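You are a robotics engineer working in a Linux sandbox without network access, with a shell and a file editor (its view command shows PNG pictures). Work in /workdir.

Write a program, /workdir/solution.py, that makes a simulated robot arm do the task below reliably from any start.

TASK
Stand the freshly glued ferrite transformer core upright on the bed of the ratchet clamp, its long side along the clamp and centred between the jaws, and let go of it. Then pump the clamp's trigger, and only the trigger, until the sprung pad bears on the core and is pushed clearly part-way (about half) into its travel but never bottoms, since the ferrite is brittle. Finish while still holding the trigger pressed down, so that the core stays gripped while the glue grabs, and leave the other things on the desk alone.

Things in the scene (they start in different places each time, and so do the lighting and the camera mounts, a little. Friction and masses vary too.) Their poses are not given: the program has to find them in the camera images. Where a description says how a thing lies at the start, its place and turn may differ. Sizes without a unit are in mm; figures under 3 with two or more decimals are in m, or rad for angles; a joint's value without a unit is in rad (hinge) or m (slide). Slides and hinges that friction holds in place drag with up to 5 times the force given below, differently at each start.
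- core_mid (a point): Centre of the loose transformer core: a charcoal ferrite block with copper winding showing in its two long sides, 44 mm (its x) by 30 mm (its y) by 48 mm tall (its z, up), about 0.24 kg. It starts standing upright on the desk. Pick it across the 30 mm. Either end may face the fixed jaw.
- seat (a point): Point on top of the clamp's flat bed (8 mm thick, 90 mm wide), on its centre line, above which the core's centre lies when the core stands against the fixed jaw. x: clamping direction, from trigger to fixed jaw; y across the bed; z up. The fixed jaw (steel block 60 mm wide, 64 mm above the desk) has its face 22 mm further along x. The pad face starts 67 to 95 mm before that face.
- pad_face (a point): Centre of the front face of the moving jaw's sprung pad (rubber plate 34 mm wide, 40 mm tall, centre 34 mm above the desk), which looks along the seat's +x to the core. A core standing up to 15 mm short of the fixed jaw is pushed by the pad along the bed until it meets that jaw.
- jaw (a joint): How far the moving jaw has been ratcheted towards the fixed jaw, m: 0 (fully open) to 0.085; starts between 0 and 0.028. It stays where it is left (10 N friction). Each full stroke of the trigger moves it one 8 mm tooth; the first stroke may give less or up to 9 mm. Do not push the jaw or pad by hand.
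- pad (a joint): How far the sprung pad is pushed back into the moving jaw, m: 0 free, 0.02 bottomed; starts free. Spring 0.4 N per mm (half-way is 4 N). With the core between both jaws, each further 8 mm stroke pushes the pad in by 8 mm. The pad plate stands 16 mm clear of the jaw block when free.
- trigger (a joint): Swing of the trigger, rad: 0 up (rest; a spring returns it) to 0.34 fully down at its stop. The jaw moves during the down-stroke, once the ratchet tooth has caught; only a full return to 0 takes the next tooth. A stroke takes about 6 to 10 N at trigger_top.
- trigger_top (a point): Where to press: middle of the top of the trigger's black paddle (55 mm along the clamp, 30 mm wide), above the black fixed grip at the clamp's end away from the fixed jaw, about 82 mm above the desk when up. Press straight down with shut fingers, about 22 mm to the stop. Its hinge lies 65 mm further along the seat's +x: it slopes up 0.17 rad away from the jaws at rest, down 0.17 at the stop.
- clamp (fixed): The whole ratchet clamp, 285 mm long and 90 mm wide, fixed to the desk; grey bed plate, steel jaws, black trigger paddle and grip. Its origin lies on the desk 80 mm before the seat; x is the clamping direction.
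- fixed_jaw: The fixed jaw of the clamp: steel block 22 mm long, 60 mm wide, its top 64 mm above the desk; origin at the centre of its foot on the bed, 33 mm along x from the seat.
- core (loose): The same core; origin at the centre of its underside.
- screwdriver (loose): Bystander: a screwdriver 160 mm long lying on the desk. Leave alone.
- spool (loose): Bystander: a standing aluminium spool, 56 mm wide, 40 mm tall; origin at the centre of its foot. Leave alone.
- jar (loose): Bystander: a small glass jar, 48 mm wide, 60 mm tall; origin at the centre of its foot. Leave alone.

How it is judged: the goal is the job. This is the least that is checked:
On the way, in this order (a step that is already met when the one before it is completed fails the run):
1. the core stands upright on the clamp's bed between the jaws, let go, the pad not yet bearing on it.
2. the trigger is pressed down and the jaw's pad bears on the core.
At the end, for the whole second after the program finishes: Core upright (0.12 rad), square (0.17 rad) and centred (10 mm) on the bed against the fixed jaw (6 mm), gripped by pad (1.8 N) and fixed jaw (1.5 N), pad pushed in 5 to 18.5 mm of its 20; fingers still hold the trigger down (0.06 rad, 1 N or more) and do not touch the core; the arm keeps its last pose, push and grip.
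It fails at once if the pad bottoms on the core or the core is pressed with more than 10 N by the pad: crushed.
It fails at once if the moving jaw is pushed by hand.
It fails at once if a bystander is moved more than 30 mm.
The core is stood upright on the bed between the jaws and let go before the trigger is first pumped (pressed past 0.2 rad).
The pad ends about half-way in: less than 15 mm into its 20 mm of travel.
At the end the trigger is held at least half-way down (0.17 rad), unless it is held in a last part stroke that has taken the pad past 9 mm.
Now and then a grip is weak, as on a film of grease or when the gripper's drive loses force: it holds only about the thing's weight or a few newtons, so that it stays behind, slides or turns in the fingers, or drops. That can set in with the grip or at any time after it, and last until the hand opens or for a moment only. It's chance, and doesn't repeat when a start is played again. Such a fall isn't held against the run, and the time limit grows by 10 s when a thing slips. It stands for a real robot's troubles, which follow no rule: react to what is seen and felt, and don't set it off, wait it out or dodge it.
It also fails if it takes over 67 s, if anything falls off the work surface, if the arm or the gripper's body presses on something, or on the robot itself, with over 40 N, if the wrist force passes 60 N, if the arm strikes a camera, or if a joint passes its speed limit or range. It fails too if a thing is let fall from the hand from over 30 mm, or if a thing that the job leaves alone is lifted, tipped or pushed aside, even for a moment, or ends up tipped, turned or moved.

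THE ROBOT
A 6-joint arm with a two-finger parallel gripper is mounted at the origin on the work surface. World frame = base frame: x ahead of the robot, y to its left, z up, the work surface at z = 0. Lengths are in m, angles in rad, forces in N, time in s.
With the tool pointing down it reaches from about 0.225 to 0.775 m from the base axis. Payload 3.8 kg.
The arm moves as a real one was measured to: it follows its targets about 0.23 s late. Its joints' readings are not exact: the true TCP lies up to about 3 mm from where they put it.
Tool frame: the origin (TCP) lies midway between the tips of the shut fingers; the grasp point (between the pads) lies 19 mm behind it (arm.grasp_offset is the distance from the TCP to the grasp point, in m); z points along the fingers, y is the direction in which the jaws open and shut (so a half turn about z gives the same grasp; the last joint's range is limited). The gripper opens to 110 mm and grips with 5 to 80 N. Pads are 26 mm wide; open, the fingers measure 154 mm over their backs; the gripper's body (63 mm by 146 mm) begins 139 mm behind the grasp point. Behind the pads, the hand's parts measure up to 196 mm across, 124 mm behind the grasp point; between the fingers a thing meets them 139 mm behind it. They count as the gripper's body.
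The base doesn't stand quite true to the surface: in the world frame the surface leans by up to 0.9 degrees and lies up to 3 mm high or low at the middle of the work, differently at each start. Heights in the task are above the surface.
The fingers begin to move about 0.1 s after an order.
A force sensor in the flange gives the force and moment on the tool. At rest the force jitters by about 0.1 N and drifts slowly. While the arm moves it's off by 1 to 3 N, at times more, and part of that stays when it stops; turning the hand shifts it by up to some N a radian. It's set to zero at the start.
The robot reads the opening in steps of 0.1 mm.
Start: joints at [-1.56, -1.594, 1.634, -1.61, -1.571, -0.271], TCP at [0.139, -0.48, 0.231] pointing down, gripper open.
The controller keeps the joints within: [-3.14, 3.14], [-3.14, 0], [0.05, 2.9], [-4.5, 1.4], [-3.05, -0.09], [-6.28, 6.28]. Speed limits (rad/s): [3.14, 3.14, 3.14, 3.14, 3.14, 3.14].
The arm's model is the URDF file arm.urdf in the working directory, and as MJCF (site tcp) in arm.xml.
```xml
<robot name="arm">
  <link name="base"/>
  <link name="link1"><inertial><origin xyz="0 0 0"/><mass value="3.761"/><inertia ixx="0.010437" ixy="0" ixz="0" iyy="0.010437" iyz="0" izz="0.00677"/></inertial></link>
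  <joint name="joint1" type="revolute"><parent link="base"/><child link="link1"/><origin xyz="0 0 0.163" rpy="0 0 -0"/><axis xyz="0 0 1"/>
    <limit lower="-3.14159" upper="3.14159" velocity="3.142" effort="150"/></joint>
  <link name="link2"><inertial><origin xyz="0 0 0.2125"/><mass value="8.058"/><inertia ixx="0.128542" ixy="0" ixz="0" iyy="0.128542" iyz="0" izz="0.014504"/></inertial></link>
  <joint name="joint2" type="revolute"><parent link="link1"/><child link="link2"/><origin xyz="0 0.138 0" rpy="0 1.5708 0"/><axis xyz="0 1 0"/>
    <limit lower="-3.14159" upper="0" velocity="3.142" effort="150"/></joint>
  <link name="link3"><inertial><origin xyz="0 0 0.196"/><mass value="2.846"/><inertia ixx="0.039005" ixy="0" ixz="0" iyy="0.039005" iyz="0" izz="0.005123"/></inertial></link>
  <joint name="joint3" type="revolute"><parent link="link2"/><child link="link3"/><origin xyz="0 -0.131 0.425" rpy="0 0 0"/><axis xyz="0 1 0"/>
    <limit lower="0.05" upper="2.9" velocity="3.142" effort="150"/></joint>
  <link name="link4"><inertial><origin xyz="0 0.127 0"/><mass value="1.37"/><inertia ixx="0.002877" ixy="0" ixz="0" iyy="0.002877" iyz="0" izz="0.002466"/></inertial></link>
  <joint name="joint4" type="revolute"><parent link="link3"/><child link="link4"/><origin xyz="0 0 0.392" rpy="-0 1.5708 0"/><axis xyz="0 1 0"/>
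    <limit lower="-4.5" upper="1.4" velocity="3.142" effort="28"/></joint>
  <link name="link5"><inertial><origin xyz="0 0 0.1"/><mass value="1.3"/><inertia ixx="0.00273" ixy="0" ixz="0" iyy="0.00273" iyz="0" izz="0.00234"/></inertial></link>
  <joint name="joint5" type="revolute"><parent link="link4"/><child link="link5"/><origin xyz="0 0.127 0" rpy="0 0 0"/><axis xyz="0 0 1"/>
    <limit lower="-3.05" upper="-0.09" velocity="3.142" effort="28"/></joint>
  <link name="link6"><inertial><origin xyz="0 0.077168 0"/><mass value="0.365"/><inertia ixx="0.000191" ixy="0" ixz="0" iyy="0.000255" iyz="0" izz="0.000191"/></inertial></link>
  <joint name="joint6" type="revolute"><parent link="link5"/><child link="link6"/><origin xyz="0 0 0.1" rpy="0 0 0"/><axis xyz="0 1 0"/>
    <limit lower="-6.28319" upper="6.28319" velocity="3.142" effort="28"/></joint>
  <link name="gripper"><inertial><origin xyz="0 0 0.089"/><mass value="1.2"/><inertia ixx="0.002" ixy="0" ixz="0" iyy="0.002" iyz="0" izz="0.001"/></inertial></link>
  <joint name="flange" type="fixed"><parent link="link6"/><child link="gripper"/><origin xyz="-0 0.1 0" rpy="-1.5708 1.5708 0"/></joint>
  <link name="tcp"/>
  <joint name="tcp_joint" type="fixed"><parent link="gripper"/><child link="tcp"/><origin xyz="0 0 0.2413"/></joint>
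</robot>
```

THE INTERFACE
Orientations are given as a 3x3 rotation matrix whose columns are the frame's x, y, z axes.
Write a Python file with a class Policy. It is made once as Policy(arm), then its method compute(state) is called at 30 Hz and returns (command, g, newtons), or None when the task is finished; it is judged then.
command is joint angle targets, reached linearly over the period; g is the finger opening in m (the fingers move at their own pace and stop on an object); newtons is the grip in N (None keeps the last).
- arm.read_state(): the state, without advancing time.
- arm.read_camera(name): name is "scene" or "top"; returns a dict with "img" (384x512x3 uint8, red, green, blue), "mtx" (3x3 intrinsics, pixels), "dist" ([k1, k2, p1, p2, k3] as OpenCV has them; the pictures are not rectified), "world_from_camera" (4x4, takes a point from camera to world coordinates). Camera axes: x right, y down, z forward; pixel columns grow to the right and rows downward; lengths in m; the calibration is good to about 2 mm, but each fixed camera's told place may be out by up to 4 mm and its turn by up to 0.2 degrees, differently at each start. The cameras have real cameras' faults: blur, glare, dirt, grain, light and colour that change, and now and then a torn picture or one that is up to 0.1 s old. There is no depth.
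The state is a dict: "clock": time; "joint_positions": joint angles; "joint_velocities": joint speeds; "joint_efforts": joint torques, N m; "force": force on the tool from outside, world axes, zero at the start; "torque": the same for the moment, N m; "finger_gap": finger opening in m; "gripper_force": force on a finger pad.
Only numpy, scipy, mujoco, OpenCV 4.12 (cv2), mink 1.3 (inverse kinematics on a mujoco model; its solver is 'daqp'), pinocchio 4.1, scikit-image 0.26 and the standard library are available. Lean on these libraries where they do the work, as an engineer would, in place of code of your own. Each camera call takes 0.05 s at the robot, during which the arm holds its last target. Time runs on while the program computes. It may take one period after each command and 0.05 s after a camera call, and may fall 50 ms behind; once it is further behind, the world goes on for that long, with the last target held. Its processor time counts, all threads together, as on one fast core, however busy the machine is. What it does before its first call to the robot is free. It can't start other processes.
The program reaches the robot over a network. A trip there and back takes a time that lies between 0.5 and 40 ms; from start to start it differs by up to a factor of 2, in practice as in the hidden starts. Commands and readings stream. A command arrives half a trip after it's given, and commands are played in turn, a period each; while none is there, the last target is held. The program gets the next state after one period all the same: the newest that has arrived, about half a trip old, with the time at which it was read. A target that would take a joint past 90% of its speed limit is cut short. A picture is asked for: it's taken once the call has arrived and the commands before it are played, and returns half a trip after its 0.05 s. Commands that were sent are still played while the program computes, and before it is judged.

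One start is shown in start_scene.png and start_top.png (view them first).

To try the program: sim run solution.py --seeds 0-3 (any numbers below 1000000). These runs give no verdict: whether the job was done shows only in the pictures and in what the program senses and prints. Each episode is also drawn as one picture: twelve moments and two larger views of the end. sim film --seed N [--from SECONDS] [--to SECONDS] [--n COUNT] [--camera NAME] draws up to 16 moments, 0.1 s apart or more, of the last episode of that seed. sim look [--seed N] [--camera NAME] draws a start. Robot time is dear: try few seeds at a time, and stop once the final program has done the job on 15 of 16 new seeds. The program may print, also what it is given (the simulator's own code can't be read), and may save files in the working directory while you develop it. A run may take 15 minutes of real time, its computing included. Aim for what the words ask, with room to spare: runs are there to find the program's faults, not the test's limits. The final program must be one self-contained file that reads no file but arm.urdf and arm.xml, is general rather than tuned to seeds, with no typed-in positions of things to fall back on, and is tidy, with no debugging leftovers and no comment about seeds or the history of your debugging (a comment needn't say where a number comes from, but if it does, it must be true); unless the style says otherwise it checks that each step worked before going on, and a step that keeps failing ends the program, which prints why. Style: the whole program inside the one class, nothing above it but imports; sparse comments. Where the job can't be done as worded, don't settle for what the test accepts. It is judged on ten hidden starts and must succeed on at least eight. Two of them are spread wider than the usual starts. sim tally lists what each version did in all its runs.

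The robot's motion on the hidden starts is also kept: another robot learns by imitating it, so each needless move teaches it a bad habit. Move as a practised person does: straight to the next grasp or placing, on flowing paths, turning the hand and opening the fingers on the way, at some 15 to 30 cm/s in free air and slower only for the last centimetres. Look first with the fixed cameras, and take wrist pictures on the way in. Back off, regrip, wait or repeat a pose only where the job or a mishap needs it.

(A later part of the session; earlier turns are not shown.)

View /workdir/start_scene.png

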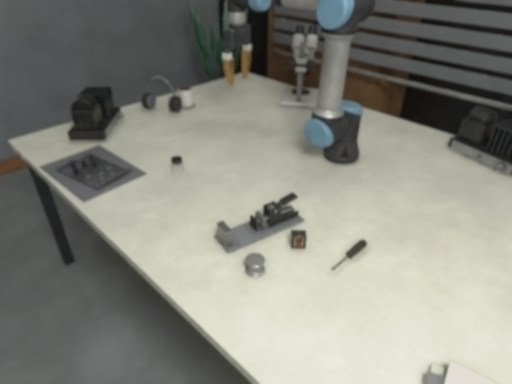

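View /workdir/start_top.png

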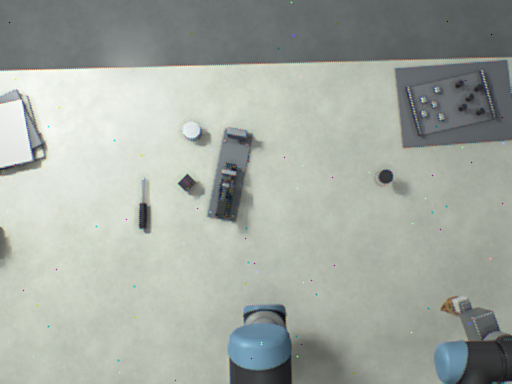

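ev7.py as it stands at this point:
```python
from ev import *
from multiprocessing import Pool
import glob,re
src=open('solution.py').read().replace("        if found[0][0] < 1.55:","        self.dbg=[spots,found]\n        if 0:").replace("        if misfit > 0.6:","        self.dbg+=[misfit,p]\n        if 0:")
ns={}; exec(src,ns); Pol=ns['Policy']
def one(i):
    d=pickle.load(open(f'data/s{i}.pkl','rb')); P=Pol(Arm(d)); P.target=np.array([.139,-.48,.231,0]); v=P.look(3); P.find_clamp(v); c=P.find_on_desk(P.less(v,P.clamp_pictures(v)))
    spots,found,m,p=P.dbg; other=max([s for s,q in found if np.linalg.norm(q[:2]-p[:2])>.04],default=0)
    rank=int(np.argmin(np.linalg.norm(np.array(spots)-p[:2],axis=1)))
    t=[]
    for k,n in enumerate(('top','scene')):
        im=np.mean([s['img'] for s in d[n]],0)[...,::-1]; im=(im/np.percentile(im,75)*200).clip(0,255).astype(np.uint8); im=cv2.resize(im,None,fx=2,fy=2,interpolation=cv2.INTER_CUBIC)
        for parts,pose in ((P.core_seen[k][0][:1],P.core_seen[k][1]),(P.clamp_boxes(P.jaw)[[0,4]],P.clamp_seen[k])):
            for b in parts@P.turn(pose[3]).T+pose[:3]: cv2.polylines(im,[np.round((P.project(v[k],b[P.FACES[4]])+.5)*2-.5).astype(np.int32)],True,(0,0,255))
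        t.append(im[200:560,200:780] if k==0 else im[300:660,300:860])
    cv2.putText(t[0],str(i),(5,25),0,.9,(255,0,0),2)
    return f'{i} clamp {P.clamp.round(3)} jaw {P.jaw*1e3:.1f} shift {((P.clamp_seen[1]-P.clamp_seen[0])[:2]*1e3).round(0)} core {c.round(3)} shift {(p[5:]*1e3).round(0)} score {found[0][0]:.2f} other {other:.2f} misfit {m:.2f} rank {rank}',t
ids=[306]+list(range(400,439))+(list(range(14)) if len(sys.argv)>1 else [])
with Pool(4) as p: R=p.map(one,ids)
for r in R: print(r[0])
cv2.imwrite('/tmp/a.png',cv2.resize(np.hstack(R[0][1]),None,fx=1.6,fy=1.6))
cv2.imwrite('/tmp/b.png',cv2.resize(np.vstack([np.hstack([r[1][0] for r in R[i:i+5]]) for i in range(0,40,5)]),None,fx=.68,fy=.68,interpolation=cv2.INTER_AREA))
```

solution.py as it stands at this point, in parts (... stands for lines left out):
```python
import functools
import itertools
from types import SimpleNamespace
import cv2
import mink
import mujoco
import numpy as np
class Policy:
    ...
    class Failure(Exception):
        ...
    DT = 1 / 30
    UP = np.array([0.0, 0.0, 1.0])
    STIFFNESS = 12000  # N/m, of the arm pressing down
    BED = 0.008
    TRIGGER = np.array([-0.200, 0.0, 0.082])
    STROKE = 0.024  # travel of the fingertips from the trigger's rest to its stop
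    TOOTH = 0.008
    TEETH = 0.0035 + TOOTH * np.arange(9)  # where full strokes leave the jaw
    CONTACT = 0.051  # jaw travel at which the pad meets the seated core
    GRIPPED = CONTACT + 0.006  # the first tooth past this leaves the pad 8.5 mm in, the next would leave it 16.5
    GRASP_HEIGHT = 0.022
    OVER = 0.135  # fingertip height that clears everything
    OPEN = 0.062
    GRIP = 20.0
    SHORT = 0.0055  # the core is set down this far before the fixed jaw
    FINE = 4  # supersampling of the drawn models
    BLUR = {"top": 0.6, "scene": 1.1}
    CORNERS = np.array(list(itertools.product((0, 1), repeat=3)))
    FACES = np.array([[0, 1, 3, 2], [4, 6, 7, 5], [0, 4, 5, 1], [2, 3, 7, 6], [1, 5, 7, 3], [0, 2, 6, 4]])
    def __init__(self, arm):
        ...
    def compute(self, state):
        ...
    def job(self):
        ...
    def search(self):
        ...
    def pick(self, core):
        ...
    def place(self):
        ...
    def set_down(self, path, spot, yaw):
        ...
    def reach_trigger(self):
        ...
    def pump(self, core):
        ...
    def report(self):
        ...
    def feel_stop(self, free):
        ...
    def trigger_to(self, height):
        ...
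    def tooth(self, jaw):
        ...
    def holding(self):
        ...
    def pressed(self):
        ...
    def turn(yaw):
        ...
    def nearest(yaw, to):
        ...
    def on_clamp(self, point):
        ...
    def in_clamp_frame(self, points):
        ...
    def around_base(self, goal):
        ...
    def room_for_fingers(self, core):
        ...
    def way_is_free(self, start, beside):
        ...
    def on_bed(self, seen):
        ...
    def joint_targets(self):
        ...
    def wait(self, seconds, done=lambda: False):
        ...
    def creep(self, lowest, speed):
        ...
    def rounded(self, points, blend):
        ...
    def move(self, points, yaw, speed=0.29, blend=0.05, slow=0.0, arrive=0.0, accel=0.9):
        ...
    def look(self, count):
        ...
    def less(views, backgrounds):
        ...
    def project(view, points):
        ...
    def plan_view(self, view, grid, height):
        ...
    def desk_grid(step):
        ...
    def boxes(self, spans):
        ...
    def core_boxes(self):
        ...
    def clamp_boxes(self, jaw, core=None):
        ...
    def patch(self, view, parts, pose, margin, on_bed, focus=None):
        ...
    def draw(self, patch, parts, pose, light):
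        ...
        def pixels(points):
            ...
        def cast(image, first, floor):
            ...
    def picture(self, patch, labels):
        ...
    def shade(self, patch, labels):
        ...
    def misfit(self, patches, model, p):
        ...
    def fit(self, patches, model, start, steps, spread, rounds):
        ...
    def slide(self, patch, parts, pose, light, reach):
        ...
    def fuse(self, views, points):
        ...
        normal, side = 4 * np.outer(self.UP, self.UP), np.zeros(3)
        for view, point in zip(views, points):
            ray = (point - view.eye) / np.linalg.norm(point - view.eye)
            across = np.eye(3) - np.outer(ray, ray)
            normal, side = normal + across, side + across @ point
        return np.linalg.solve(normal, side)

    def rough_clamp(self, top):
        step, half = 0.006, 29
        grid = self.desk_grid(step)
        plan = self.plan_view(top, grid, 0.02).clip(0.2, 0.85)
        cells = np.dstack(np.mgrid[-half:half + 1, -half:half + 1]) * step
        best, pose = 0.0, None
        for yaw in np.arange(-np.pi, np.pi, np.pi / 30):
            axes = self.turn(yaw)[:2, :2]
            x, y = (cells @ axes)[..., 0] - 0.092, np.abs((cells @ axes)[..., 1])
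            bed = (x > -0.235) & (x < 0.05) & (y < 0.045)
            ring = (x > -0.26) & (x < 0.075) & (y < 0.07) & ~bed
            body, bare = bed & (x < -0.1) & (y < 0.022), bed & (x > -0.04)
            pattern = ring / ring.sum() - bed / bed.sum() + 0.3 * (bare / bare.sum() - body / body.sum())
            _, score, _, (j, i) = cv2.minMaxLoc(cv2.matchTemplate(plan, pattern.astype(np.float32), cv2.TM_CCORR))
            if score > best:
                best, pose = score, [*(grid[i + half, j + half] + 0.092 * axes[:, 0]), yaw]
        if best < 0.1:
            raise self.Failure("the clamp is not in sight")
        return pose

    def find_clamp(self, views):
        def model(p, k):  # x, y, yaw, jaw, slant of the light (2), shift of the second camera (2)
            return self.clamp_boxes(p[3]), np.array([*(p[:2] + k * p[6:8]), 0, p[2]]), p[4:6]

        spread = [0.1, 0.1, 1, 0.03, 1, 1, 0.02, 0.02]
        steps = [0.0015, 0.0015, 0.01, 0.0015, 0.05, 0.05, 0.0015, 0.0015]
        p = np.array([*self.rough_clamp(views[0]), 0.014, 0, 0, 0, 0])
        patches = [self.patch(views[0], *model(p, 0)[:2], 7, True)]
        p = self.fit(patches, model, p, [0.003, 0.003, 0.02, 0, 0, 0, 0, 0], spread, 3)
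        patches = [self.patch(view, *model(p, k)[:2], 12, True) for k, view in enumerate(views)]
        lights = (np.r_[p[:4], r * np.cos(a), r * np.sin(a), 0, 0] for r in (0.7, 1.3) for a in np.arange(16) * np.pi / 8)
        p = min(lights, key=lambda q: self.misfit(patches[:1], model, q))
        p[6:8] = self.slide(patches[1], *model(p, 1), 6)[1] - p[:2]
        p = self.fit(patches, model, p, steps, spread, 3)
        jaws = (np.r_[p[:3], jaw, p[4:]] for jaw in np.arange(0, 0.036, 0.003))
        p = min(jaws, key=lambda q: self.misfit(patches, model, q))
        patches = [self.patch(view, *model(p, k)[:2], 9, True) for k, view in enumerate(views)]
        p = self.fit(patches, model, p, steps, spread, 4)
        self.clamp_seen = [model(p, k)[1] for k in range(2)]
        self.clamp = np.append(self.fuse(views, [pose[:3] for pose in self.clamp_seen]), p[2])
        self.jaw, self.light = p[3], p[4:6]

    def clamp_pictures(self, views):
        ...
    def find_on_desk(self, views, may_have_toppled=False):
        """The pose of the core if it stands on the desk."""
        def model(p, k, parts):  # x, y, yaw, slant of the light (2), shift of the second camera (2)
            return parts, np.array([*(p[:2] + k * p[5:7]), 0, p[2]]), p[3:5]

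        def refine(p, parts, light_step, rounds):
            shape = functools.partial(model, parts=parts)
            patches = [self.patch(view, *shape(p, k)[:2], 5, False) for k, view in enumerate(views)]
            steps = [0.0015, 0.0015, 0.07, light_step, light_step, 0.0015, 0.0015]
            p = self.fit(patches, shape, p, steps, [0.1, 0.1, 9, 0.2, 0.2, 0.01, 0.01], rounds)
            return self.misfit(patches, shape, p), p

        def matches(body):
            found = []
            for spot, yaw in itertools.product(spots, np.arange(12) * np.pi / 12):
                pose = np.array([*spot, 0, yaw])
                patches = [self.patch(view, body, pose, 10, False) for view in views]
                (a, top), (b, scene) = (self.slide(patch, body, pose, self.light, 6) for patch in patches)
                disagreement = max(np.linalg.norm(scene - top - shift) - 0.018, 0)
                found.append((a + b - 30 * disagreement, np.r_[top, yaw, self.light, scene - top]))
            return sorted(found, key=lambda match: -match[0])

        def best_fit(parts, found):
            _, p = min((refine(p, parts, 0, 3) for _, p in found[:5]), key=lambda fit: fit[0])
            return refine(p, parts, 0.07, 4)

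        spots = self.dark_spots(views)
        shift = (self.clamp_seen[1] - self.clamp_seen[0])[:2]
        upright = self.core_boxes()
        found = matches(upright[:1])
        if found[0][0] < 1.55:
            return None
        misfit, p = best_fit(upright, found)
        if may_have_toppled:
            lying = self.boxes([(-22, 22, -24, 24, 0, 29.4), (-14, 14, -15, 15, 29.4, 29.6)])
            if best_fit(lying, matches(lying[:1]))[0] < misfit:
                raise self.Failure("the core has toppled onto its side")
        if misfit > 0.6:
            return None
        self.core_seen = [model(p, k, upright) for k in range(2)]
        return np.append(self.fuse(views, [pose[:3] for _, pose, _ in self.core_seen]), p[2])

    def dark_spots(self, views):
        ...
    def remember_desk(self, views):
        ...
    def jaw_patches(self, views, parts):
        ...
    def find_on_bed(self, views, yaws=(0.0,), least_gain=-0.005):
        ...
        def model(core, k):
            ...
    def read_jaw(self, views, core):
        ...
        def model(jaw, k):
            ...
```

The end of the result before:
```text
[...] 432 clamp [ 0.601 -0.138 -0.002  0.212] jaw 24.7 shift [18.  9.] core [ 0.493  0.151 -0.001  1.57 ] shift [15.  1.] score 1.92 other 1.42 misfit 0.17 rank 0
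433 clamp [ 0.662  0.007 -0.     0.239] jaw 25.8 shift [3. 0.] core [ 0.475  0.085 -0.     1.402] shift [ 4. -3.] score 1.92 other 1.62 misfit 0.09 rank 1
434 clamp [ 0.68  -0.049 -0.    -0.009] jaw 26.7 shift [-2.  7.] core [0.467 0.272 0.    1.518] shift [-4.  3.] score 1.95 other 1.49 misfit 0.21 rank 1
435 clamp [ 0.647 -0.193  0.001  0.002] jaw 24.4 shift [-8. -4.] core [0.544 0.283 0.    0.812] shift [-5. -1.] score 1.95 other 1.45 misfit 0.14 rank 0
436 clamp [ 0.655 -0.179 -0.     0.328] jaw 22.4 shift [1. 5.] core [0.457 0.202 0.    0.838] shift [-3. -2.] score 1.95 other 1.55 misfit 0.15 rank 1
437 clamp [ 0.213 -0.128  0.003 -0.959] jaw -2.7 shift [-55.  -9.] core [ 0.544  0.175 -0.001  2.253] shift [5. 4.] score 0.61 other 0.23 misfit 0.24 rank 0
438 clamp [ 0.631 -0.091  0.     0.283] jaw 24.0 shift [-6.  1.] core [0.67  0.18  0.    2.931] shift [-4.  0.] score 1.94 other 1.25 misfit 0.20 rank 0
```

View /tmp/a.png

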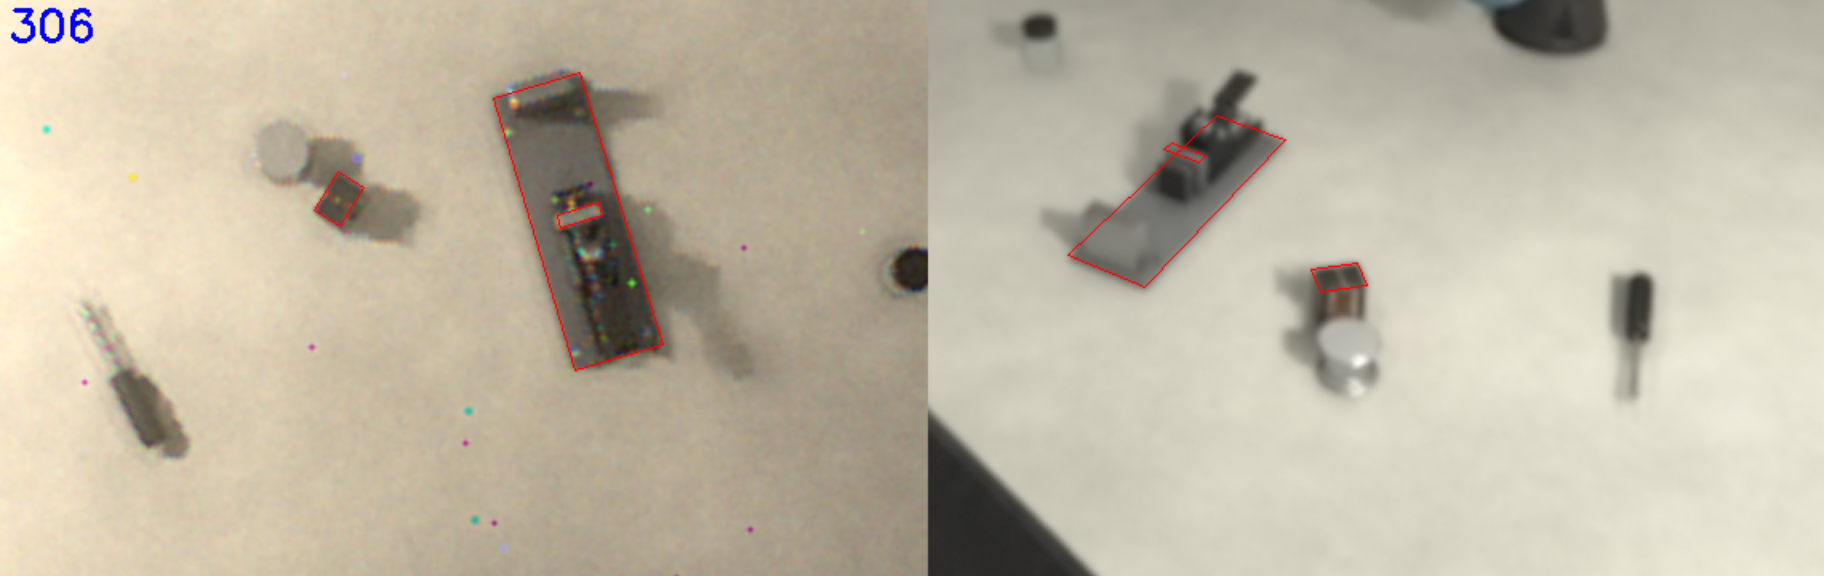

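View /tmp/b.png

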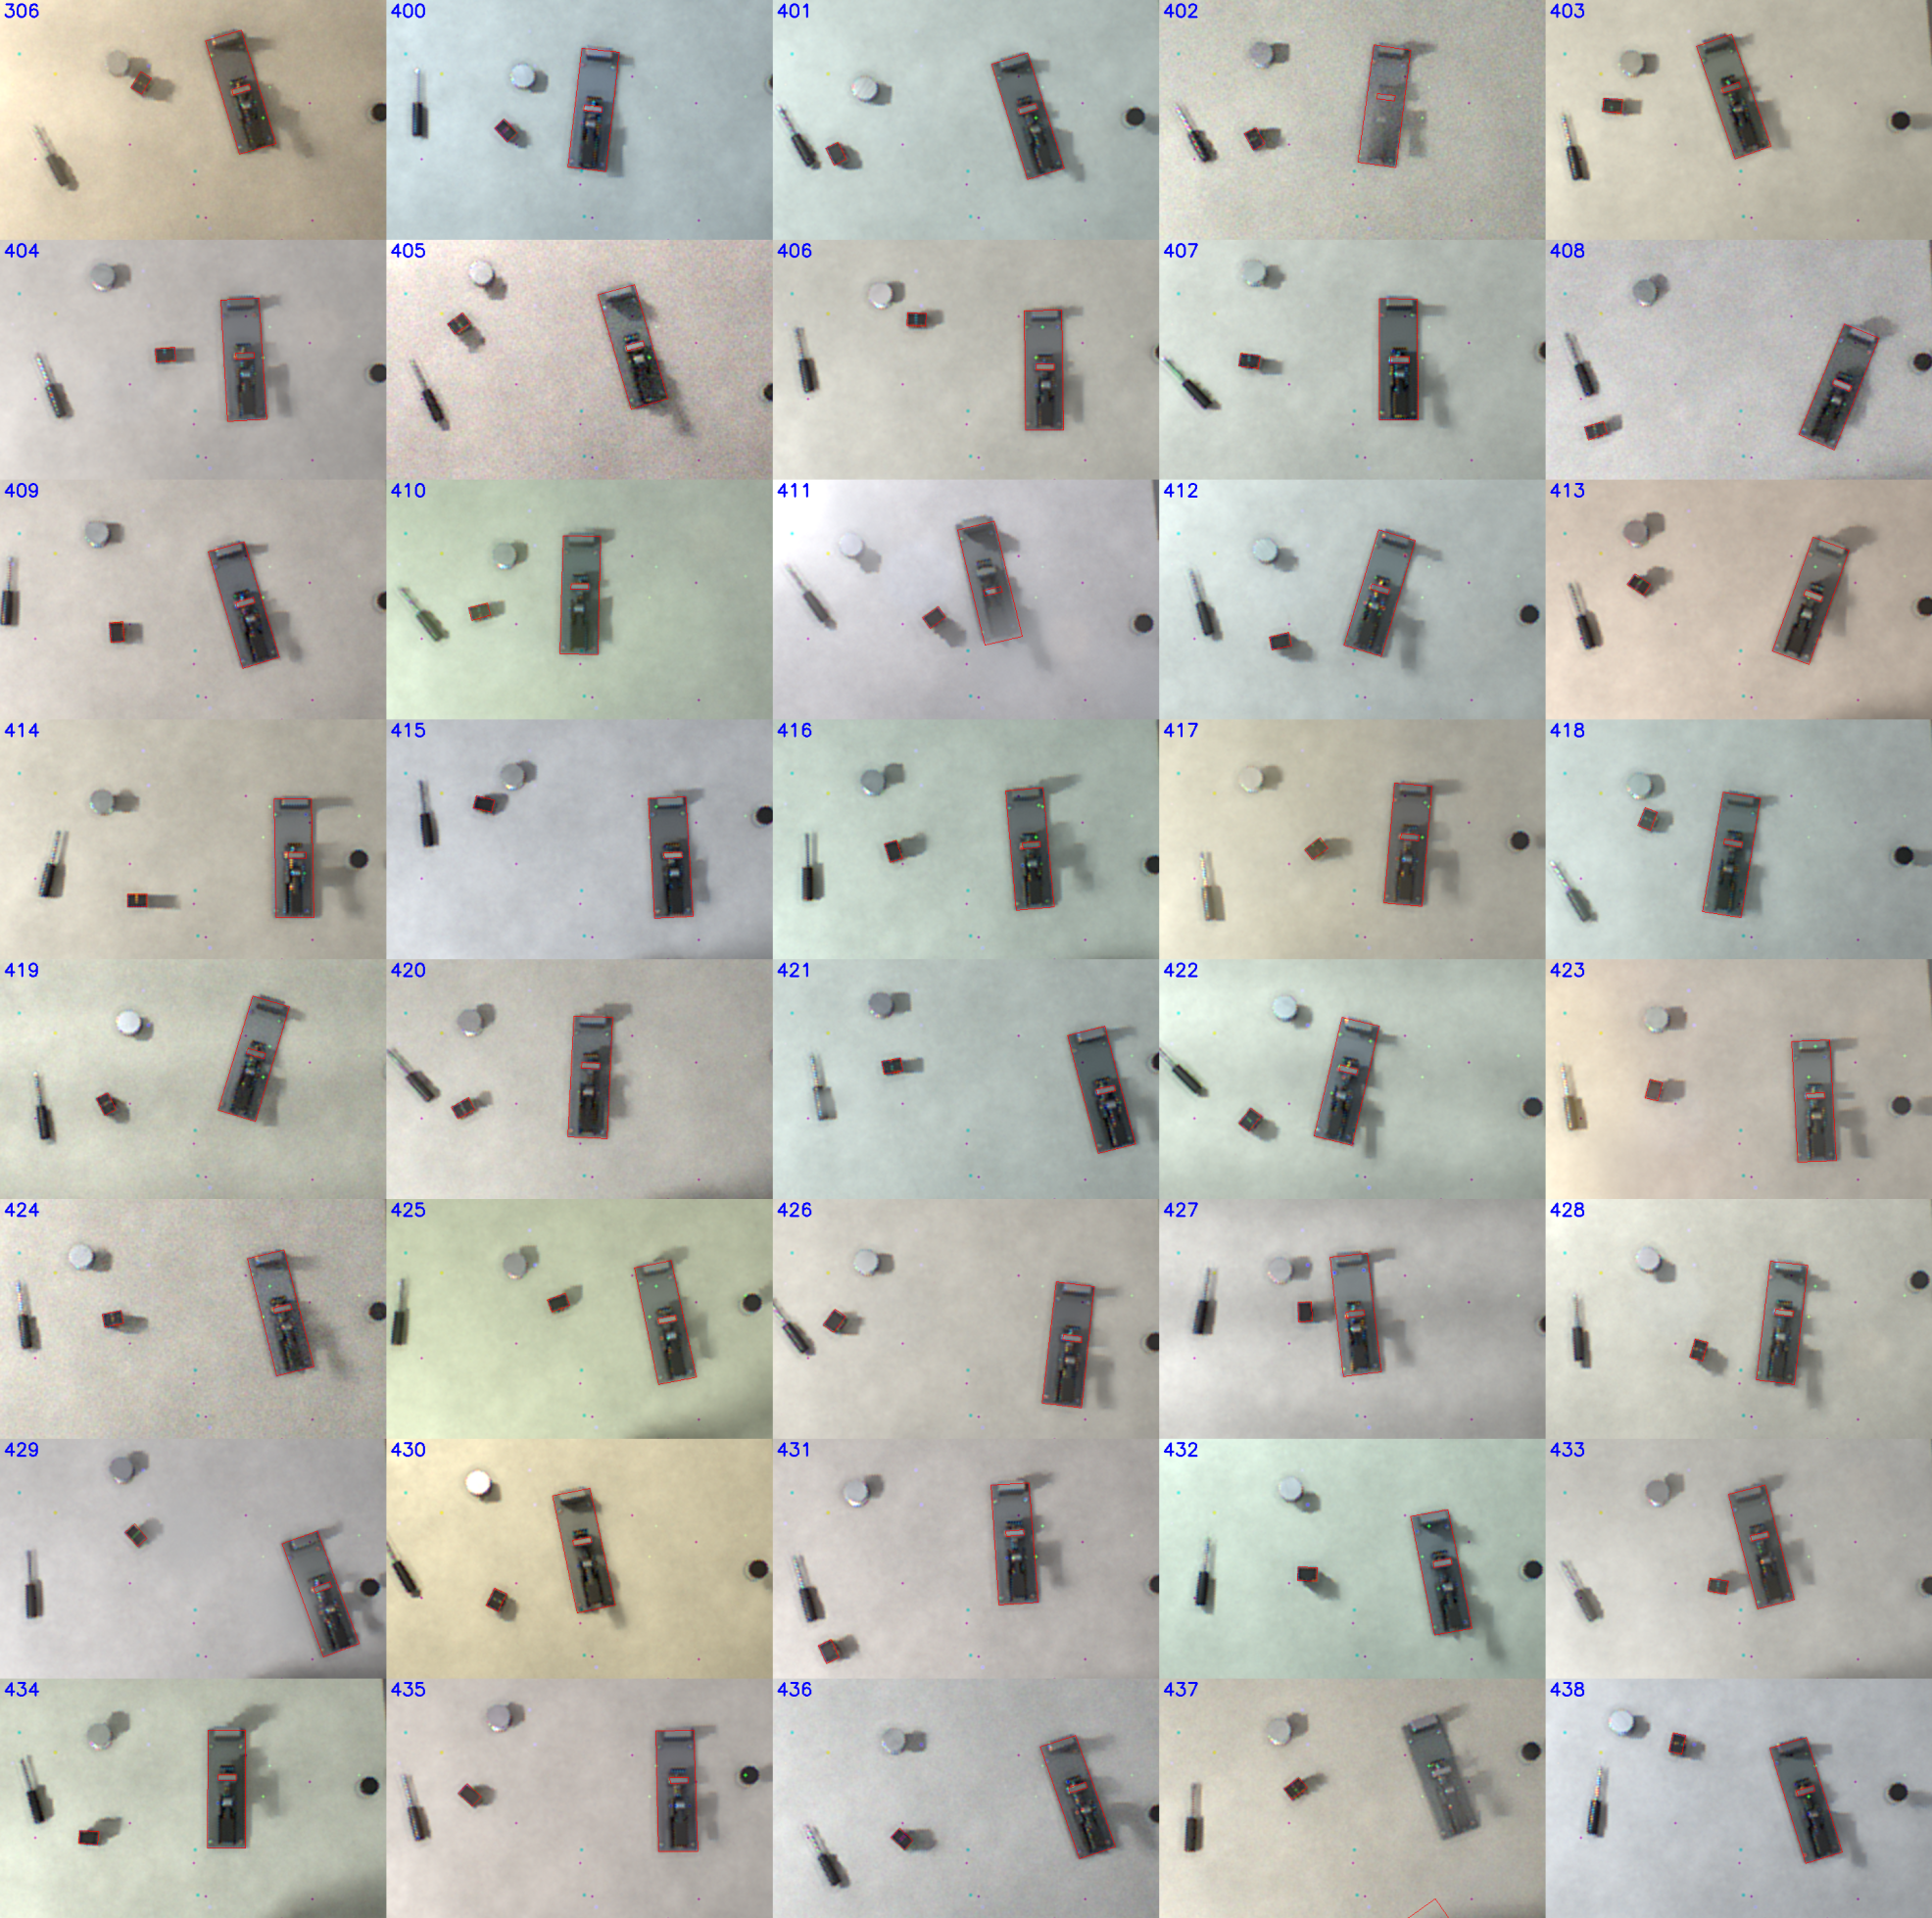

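```bash
cd /workdir; python3 - <<'E'
s=open('solution.py').read()
def rep(a,b,n=1):
    global s
    assert s.count(a)==n,(a,s.count(a)); s=s.replace(a,b)
a=s.index("    def rough_clamp("); b=s.index("    def find_clamp(")
s=s[:a]+'''    def dark_bars(self, views):
        """The middles and directions of the bed-sized dark bars that stand out most in both cameras."""
        step, half = 0.006, 29
        grid = self.desk_grid(step)
        plan = np.mean([self.plan_view(view, grid, self.BED).clip(0.5, 0.95) for view in views], axis=0)
        cells = np.dstack(np.mgrid[-half:half + 1, -half:half + 1]) * step
        yaws, scores = np.arange(30) * np.pi / 30, []
        for yaw in yaws:
            local = np.abs(cells @ self.turn(yaw)[:2, :2])
            bed = (local < [0.143, 0.045]).all(2)
            ring = (local < [0.168, 0.07]).all(2) & ~bed
            scores.append(cv2.filter2D(plan, -1, ring / ring.sum() - bed / bed.sum()))
        score, yaw = np.max(scores, axis=0), yaws[np.argmax(scores, axis=0)]
        radius = np.linalg.norm(grid, axis=2)
        score[(radius < 0.25) | (radius > 0.8)] = -1
        for _ in range(3):
            best = np.unravel_index(score.argmax(), score.shape)
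            yield grid[best], yaw[best]
            score[np.linalg.norm(grid - grid[best], axis=2) < 0.12] = -1

    def rough_clamp(self, views):
        """The (x, y, yaw) of the bar, and of its two ends the one, at which the drawn clamp matches best."""
        parts, found = self.clamp_boxes(0.014), []
        for (middle, yaw), flip in itertools.product(self.dark_bars(views), (0, -np.pi)):
            pose = np.append(np.append(middle, 0) + self.turn(yaw + flip) @ [0.093, 0, 0], yaw + flip)
            matches = []
            for view in views:
                patch = self.patch(view, parts, pose, 10, True)
                patch.shades[3:][:len(patch.faces)][patch.faces[:, 0] < 16] = 0.65  # bed and fixed jaw are lighter
                matches.append(self.slide(patch, parts, pose, (0, 0), 7))
            (a, top), (b, _) = matches
            found.append((a + b, [*top, pose[3]]))
        score, pose = max(found)
        self.dbg0 = sorted([f[0] for f in found])[::-1]
        if score < 1.2:
            raise self.Failure("the clamp is not in sight")
        return pose

'''+s[b:]
rep("self.rough_clamp(views[0])","self.rough_clamp(views)")
rep("""        found = matches(upright[:1])
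""","""        found = matches(upright[:1])
        handles = matches(self.boxes([(-38, 38, -10, 10, 0, 19)]))
        self.dbg1 = [max([s for s, q in f if np.linalg.norm(q[:2] - spot) < .035], default=0) for spot in spots[:3] for f in (found, handles)]
""")
open('try.py','w').write(s)
E
sed -i "s/open('solution.py')/open(os.environ.get('SRC','solution.py'))/; s/import glob,re/import glob,re,os/; s/rank {rank}'/rank {rank} {np.round(getattr(P,\"dbg0\",[0])[:3],2)} {np.round(getattr(P,\"dbg1\",0),2)}'/" ev7.py
export OMP_NUM_THREADS=1 OPENBLAS_NUM_THREADS=1; SRC=try.py python3 ev7.py all | sed 's/shift \[[^]]*\]//2'
```

```text
306 clamp [ 0.686 -0.027 -0.     0.288] jaw 5.7 shift [3. 1.] core [0.611 0.178 0.    2.592]  score 1.64 other 1.54 misfit 0.61 rank 0 [1.81 1.57 1.44] [1.64 1.3  1.54 1.87 1.54 1.87]
400 clamp [ 0.663  0.02   0.    -0.093] jaw 2.6 shift [-6.  2.] core [0.512 0.228 0.    0.783]  score 1.96 other 1.39 misfit 0.16 rank 0 [1.76 1.41 1.29] [1.96 1.69 1.39 1.85 1.39 1.85]
401 clamp [ 0.667 -0.087 -0.001  0.289] jaw 17.8 shift [6. 7.] core [ 0.487  0.323 -0.     0.475]  score 1.93 other 1.53 misfit 0.16 rank 1 [1.86 1.63 1.48] [1.5  1.86 1.93 1.58 1.5  1.62]
402 clamp [ 0.656 -0.031  0.    -0.146] jaw 20.1 shift [-0. -6.] core [0.484 0.284 0.    0.504]  score 1.93 other 1.49 misfit 0.20 rank 0 [1.68 1.35 0.93] [1.93 1.59 1.49 1.85 1.44 1.32]
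403 clamp [ 0.679  0.064 -0.     0.321] jaw 20.7 shift [-0.  5.] core [ 0.565  0.312 -0.     1.48 ]  score 1.94 other 1.43 misfit 0.23 rank 0 [1.87 1.65 1.51] [1.94 1.48 1.43 1.84 1.94 1.48]
404 clamp [ 0.628 -0.075 -0.002  0.045] jaw 8.8 shift [15. 10.] core [ 0.541  0.1   -0.001  1.634]  score 1.95 other 1.51 misfit 0.16 rank 0 [1.71 1.41 1.3 ] [1.95 1.52 1.51 1.7  1.38 0.31]
405 clamp [ 0.663 -0.071 -0.001  0.305] jaw -1.7 shift [ 7. 10.] core [ 0.615  0.309 -0.     2.239]  score 1.86 other 1.53 misfit 0.22 rank 1 [1.81 1.56 1.52] [1.53 1.87 1.86 1.45 1.51 1.34]
406 clamp [ 0.625 -0.132 -0.    -0.   ] jaw 9.8 shift [-1.  9.] core [ 0.649  0.166 -0.     1.538]  score 1.93 other 1.49 misfit 0.19 rank 0 [1.82 1.35 1.35] [1.93 1.46 1.49 1.84 1.42 1.84]
407 clamp [ 0.622 -0.075 -0.    -0.002] jaw 0.1 shift [-1.  2.] core [ 0.518  0.266 -0.     1.443]  score 1.94 other 1.53 misfit 0.20 rank 1 [1.77 1.3  1.27] [1.53 1.91 1.94 1.55 1.94 1.55]
408 clamp [ 0.585 -0.25  -0.001 -0.382] jaw 5.5 shift [ 4. 18.] core [ 0.385  0.345 -0.001  1.914]  score 1.94 other 1.51 misfit 0.22 rank 0 [1.81 1.39 1.17] [1.94 1.33 1.48 1.8  1.32 0.06]
409 clamp [ 0.621 -0.068 -0.001  0.299] jaw 6.1 shift [12.  6.] core [ 0.458  0.193 -0.001  0.114]  score 1.94 other 1.40 misfit 0.13 rank 0 [1.86 1.6  1.39] [1.94 1.33 1.39 0.31 1.4  1.66]
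410 clamp [ 0.662  0.049  0.001 -0.036] jaw 19.3 shift [ -3. -12.] core [0.525 0.285 0.001 1.833]  score 1.96 other 1.42 misfit 0.13 rank 1 [1.75 1.41 1.38] [1.42 1.82 1.96 1.33 1.42 1.82]
411 clamp [ 0.668 -0.012 -0.     0.196] jaw 16.5 shift [3. 1.] core [ 0.482  0.095 -0.     2.182]  score 1.91 other 1.55 misfit 0.12 rank 0 [1.79 1.6  1.46] [1.91 1.49 1.55 1.87 1.55 1.72]
412 clamp [ 0.641 -0.04  -0.    -0.302] jaw 8.7 shift [6. 1.] core [0.435 0.214 0.    1.79 ]  score 1.92 other 1.54 misfit 0.17 rank 2 [1.81 1.35 1.35] [1.54 1.84 1.92 1.48 1.92 1.48]
413 clamp [ 0.642 -0.154 -0.    -0.333] jaw 12.3 shift [ 3. -1.] core [0.577 0.272 0.    0.982]  score 1.94 other 1.58 misfit 0.17 rank 0 [1.79 1.39 1.12] [1.94 1.4  1.52 1.81 1.52 1.81]
414 clamp [ 0.614 -0.206 -0.     0.022] jaw 8.4 shift [0. 5.] core [ 0.412  0.157 -0.     1.592]  score 1.92 other 1.46 misfit 0.19 rank 0 [1.65 1.27 1.15] [1.92 1.53 1.92 1.53 1.46 1.86]
415 clamp [ 0.584 -0.173 -0.     0.04 ] jaw 7.9 shift [-0.  3.] core [0.611 0.26  0.    1.314]  score 1.95 other 1.52 misfit 0.21 rank 0 [1.76 1.33 1.31] [1.95 1.28 1.29 1.84 1.28 1.43]
416 clamp [ 0.62  -0.124 -0.001  0.08 ] jaw 11.0 shift [8. 1.] core [ 0.516  0.187 -0.     0.321]  score 1.94 other 1.46 misfit 0.15 rank 0 [1.79 1.49 1.  ] [1.94 1.57 1.46 1.87 1.46 1.87]
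417 clamp [ 0.634 -0.087  0.001 -0.076] jaw 19.0 shift [-4. -6.] core [0.525 0.133 0.    2.232]  score 1.93 other 1.47 misfit 0.15 rank 0 [1.8  1.45 1.33] [1.93 1.42 1.47 1.75 1.47 1.75]
418 clamp [ 0.621  0.032 -0.001 -0.161] jaw 27.0 shift [7. 2.] core [ 0.604  0.239 -0.     2.782]  score 1.93 other 1.49 misfit 0.24 rank 0 [1.81 1.47 1.33] [1.93 1.28 1.49 1.87 1.39 0.53]
419 clamp [ 0.671 -0.107 -0.    -0.268] jaw 11.0 shift [-2.  6.] core [0.461 0.254 0.    0.526]  score 1.94 other 1.48 misfit 0.18 rank 0 [1.84 1.37 1.26] [1.94 1.66 1.48 1.86 1.48 1.6 ]
420 clamp [ 0.632  0.011 -0.001 -0.068] jaw 27.2 shift [6. 7.] core [ 0.469  0.308 -0.001  2.07 ]  score 1.95 other 1.51 misfit 0.26 rank 1 [1.77 1.4  1.2 ] [ 1.37  1.87  1.95  1.33 -0.08  1.15]
421 clamp [ 0.594 -0.235 -0.001  0.271] jaw 2.1 shift [5. 7.] core [ 0.54   0.227 -0.     1.795]  score 1.95 other 1.59 misfit 0.17 rank 0 [1.81 1.55 1.4 ] [1.95 1.4  1.49 1.71 1.4  1.71]
422 clamp [ 0.628  0.041 -0.001 -0.201] jaw 27.6 shift [10.  9.] core [ 0.439  0.275 -0.001  2.514]  score 1.92 other 1.56 misfit 0.20 rank 1 [1.78 1.4  1.18] [1.56 1.92 1.92 1.45 1.14 1.3 ]
423 clamp [ 0.597 -0.152 -0.     0.032] jaw 14.9 shift [1. 5.] core [ 0.527  0.216 -0.     2.889]  score 1.95 other 1.49 misfit 0.15 rank 0 [1.7  1.23 1.22] [1.95 1.32 1.49 1.76 1.41 1.76]
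424 clamp [ 0.654 -0.157 -0.     0.237] jaw 11.3 shift [-2.  8.] core [0.543 0.209 0.    1.787]  score 1.94 other 1.48 misfit 0.20 rank 0 [1.77 1.44 1.42] [1.94 1.54 1.48 1.78 1.94 1.54]
425 clamp [ 0.635 -0.143  0.     0.186] jaw 6.6 shift [-3.  1.] core [0.585 0.09  0.    1.922]  score 1.94 other 1.54 misfit 0.17 rank 0 [1.78 1.47 1.34] [1.94 1.31 1.4  1.83 1.35 1.83]
426 clamp [ 0.565 -0.229 -0.    -0.114] jaw 17.7 shift [2. 8.] core [ 0.518  0.321 -0.001  2.55 ]  score 1.95 other 1.43 misfit 0.18 rank 1 [1.8  1.44 1.35] [ 1.43  1.8   1.95  1.48 -0.13  0.55]
427 clamp [ 0.647  0.059 -0.     0.147] jaw 2.4 shift [5. 2.] core [ 0.552  0.162 -0.     0.082]  score 1.93 other 1.46 misfit 0.18 rank 0 [1.54 1.24 1.24] [1.93 1.37 1.46 1.85 1.38 1.85]
428 clamp [ 0.618 -0.083 -0.001 -0.151] jaw 23.7 shift [15. 10.] core [ 0.462  0.127 -0.001  2.829]  score 1.93 other 1.49 misfit 0.15 rank 0 [1.75 1.33 1.27] [1.93 1.52 1.45 1.84 0.99 0.38]
429 clamp [ 0.529 -0.234  0.001  0.329] jaw 20.4 shift [-5. -7.] core [0.58  0.169 0.    0.711]  score 1.92 other 1.37 misfit 0.20 rank 0 [1.76 1.53 1.28] [1.92 1.65 1.34 1.86 1.34 1.86]
430 clamp [ 0.646  0.039 -0.001  0.231] jaw 21.3 shift [4. 5.] core [ 0.431  0.214 -0.001  2.723]  score 1.92 other 1.49 misfit 0.22 rank 1 [1.86 1.59 1.55] [1.49 1.88 1.92 1.46 1.33 0.68]
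431 clamp [ 0.684 -0.058 -0.001  0.057] jaw 24.1 shift [7. 4.] core [ 0.343  0.36  -0.001  0.431]  score 1.92 other 1.49 misfit 0.19 rank 1 [1.71 1.42 1.22] [1.49 1.82 1.92 1.42 1.49 1.82]
432 clamp [ 0.601 -0.139 -0.002  0.215] jaw 24.8 shift [17. 10.] core [ 0.493  0.151 -0.001  1.571]  score 1.93 other 1.43 misfit 0.17 rank 0 [1.79 1.49 1.46] [1.93 1.53 1.43 1.86 1.   0.24]
433 clamp [ 0.662  0.007 -0.     0.24 ] jaw 25.9 shift [3. 0.] core [ 0.475  0.085 -0.     1.404]  score 1.92 other 1.62 misfit 0.09 rank 1 [1.8  1.57 1.41] [1.45 1.86 1.92 1.4  1.45 1.86]
434 clamp [ 0.68  -0.049 -0.    -0.008] jaw 26.8 shift [-2.  7.] core [0.467 0.272 0.    1.518]  score 1.95 other 1.49 misfit 0.21 rank 1 [1.7  1.41 1.12] [1.49 1.86 1.95 1.43 1.45 1.86]
435 clamp [ 0.647 -0.194  0.001 -0.001] jaw 24.5 shift [-8. -5.] core [0.544 0.283 0.    0.811]  score 1.95 other 1.45 misfit 0.14 rank 0 [1.76 1.35 1.32] [1.95 1.59 1.45 1.83 1.45 1.83]
436 clamp [ 0.655 -0.179 -0.     0.327] jaw 22.5 shift [1. 6.] core [0.457 0.202 0.    0.837]  score 1.95 other 1.55 misfit 0.14 rank 1 [1.78 1.55 1.4 ] [1.55 1.86 1.95 1.52 1.36 1.44]
437 clamp [ 0.667 -0.129 -0.001  0.343] jaw 13.9 shift [8. 8.] core [ 0.544  0.175 -0.001  2.239]  score 1.94 other 1.52 misfit 0.22 rank 0 [1.81 1.63 1.4 ] [1.94 1.34 1.43 1.9  1.43 1.9 ]
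438 clamp [ 0.631 -0.092  0.     0.283] jaw 23.9 shift [-6.  1.] core [0.67  0.181 0.    2.932]  score 1.94 other 1.25 misfit 0.20 rank 0 [1.86 1.64 1.43] [1.94 1.41 1.25 1.78 1.21 1.15]
0 clamp [ 0.6   -0.181 -0.    -0.379] jaw 0.9 shift [ 2. -1.] core [0.563 0.305 0.001 2.808]  score 1.93 other 1.38 misfit 0.16 rank 0 [1.76 1.35 1.25] [1.93 1.47 1.38 1.84 1.37 1.46]
1 clamp [ 0.674  0.089 -0.001  0.365] jaw 24.0 shift [13.  3.] core [ 0.479  0.162 -0.001  0.74 ]  score 1.95 other 1.68 misfit 0.16 rank 1 [1.79 1.7  1.55] [1.68 1.85 1.95 1.67 1.68 1.55]
2 clamp [ 0.678 -0.08  -0.    -0.322] jaw 9.4 shift [-1.  4.] core [0.494 0.29  0.    0.123]  score 1.92 other 1.45 misfit 0.14 rank 0 [1.82 1.42 1.4 ] [1.92 1.5  1.45 1.79 1.45 1.79]
3 clamp [ 0.608 -0.156 -0.001  0.075] jaw -0.7 shift [ 7. 12.] core [ 0.329  0.26  -0.001  2.051]  score 1.93 other 1.52 misfit 0.15 rank 0 [1.75 1.38 1.36] [1.93 1.41 1.48 1.74 1.32 0.75]
4 clamp [ 0.649 -0.193  0.001 -0.326] jaw 19.9 shift [-5. -6.] core [0.499 0.318 0.001 1.915]  score 1.76 other 1.34 misfit 0.26 rank 0 [1.76 1.43 1.38] [1.76 1.37 1.34 1.73 1.34 1.73]
5 clamp [ 0.644 -0.125 -0.    -0.17 ] jaw 15.3 shift [6. 0.] core [0.532 0.295 0.    2.687]  score 1.93 other 1.46 misfit 0.18 rank 1 [1.83 1.44 1.11] [1.46 1.83 1.93 1.45 1.46 1.65]
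6 clamp [ 0.63  -0.048  0.    -0.091] jaw 17.1 shift [ 1. -3.] core [0.534 0.251 0.    1.833]  score 1.90 other 1.53 misfit 0.23 rank 1 [1.77 1.44 1.16] [1.4  1.82 1.9  1.34 1.53 1.44]
7 clamp [ 0.652 -0.039 -0.    -0.213] jaw 6.0 shift [-2.  3.] core [0.454 0.356 0.    1.429]  score 1.91 other 1.50 misfit 0.23 rank 0 [1.84 1.47 1.41] [1.91 1.44 1.5  1.8  1.5  1.8 ]
8 clamp [ 0.666 -0.055 -0.001  0.234] jaw 26.5 shift [7. 4.] core [ 0.51   0.234 -0.001  2.738]  score 1.95 other 1.50 misfit 0.19 rank 1 [1.81 1.54 1.4 ] [1.5  1.66 1.95 1.49 1.33 1.17]
9 clamp [ 0.656 -0.051 -0.     0.227] jaw 7.9 shift [-1.  5.] core [ 0.568  0.277 -0.     0.083]  score 1.89 other 1.48 misfit 0.23 rank 0 [1.83 1.5  1.49] [1.89 1.62 1.48 1.79 1.89 1.62]
10 clamp [ 0.575 -0.265 -0.001 -0.267] jaw 6.1 shift [7. 5.] core [ 0.437  0.211 -0.     2.675]  score 1.95 other 1.49 misfit 0.19 rank 1 [1.73 1.36 1.33] [1.49 1.75 1.95 1.34 1.49 1.18]
11 clamp [ 0.618 -0.084 -0.001 -0.372] jaw 26.5 shift [12.  1.] core [ 0.382  0.333 -0.001  1.951]  score 1.92 other 1.46 misfit 0.18 rank 0 [1.77 1.43 1.1 ] [1.92 1.45 1.46 1.85 1.24 1.12]
12 clamp [ 0.659 -0.051 -0.001 -0.262] jaw 17.4 shift [8. 4.] core [ 0.562  0.174 -0.     0.712]  score 1.93 other 1.60 misfit 0.18 rank 1 [1.75 1.3  1.25] [1.6  1.87 1.93 1.73 1.93 1.73]
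13 clamp [ 0.674 -0.029  0.001 -0.186] jaw 6.8 shift [-7. -2.] core [0.465 0.38  0.001 0.175]  score 1.84 other 1.44 misfit 0.22 rank 1 [1.82 1.35 1.32] [1.44 1.88 1.84 1.59 1.44 1.88]
```

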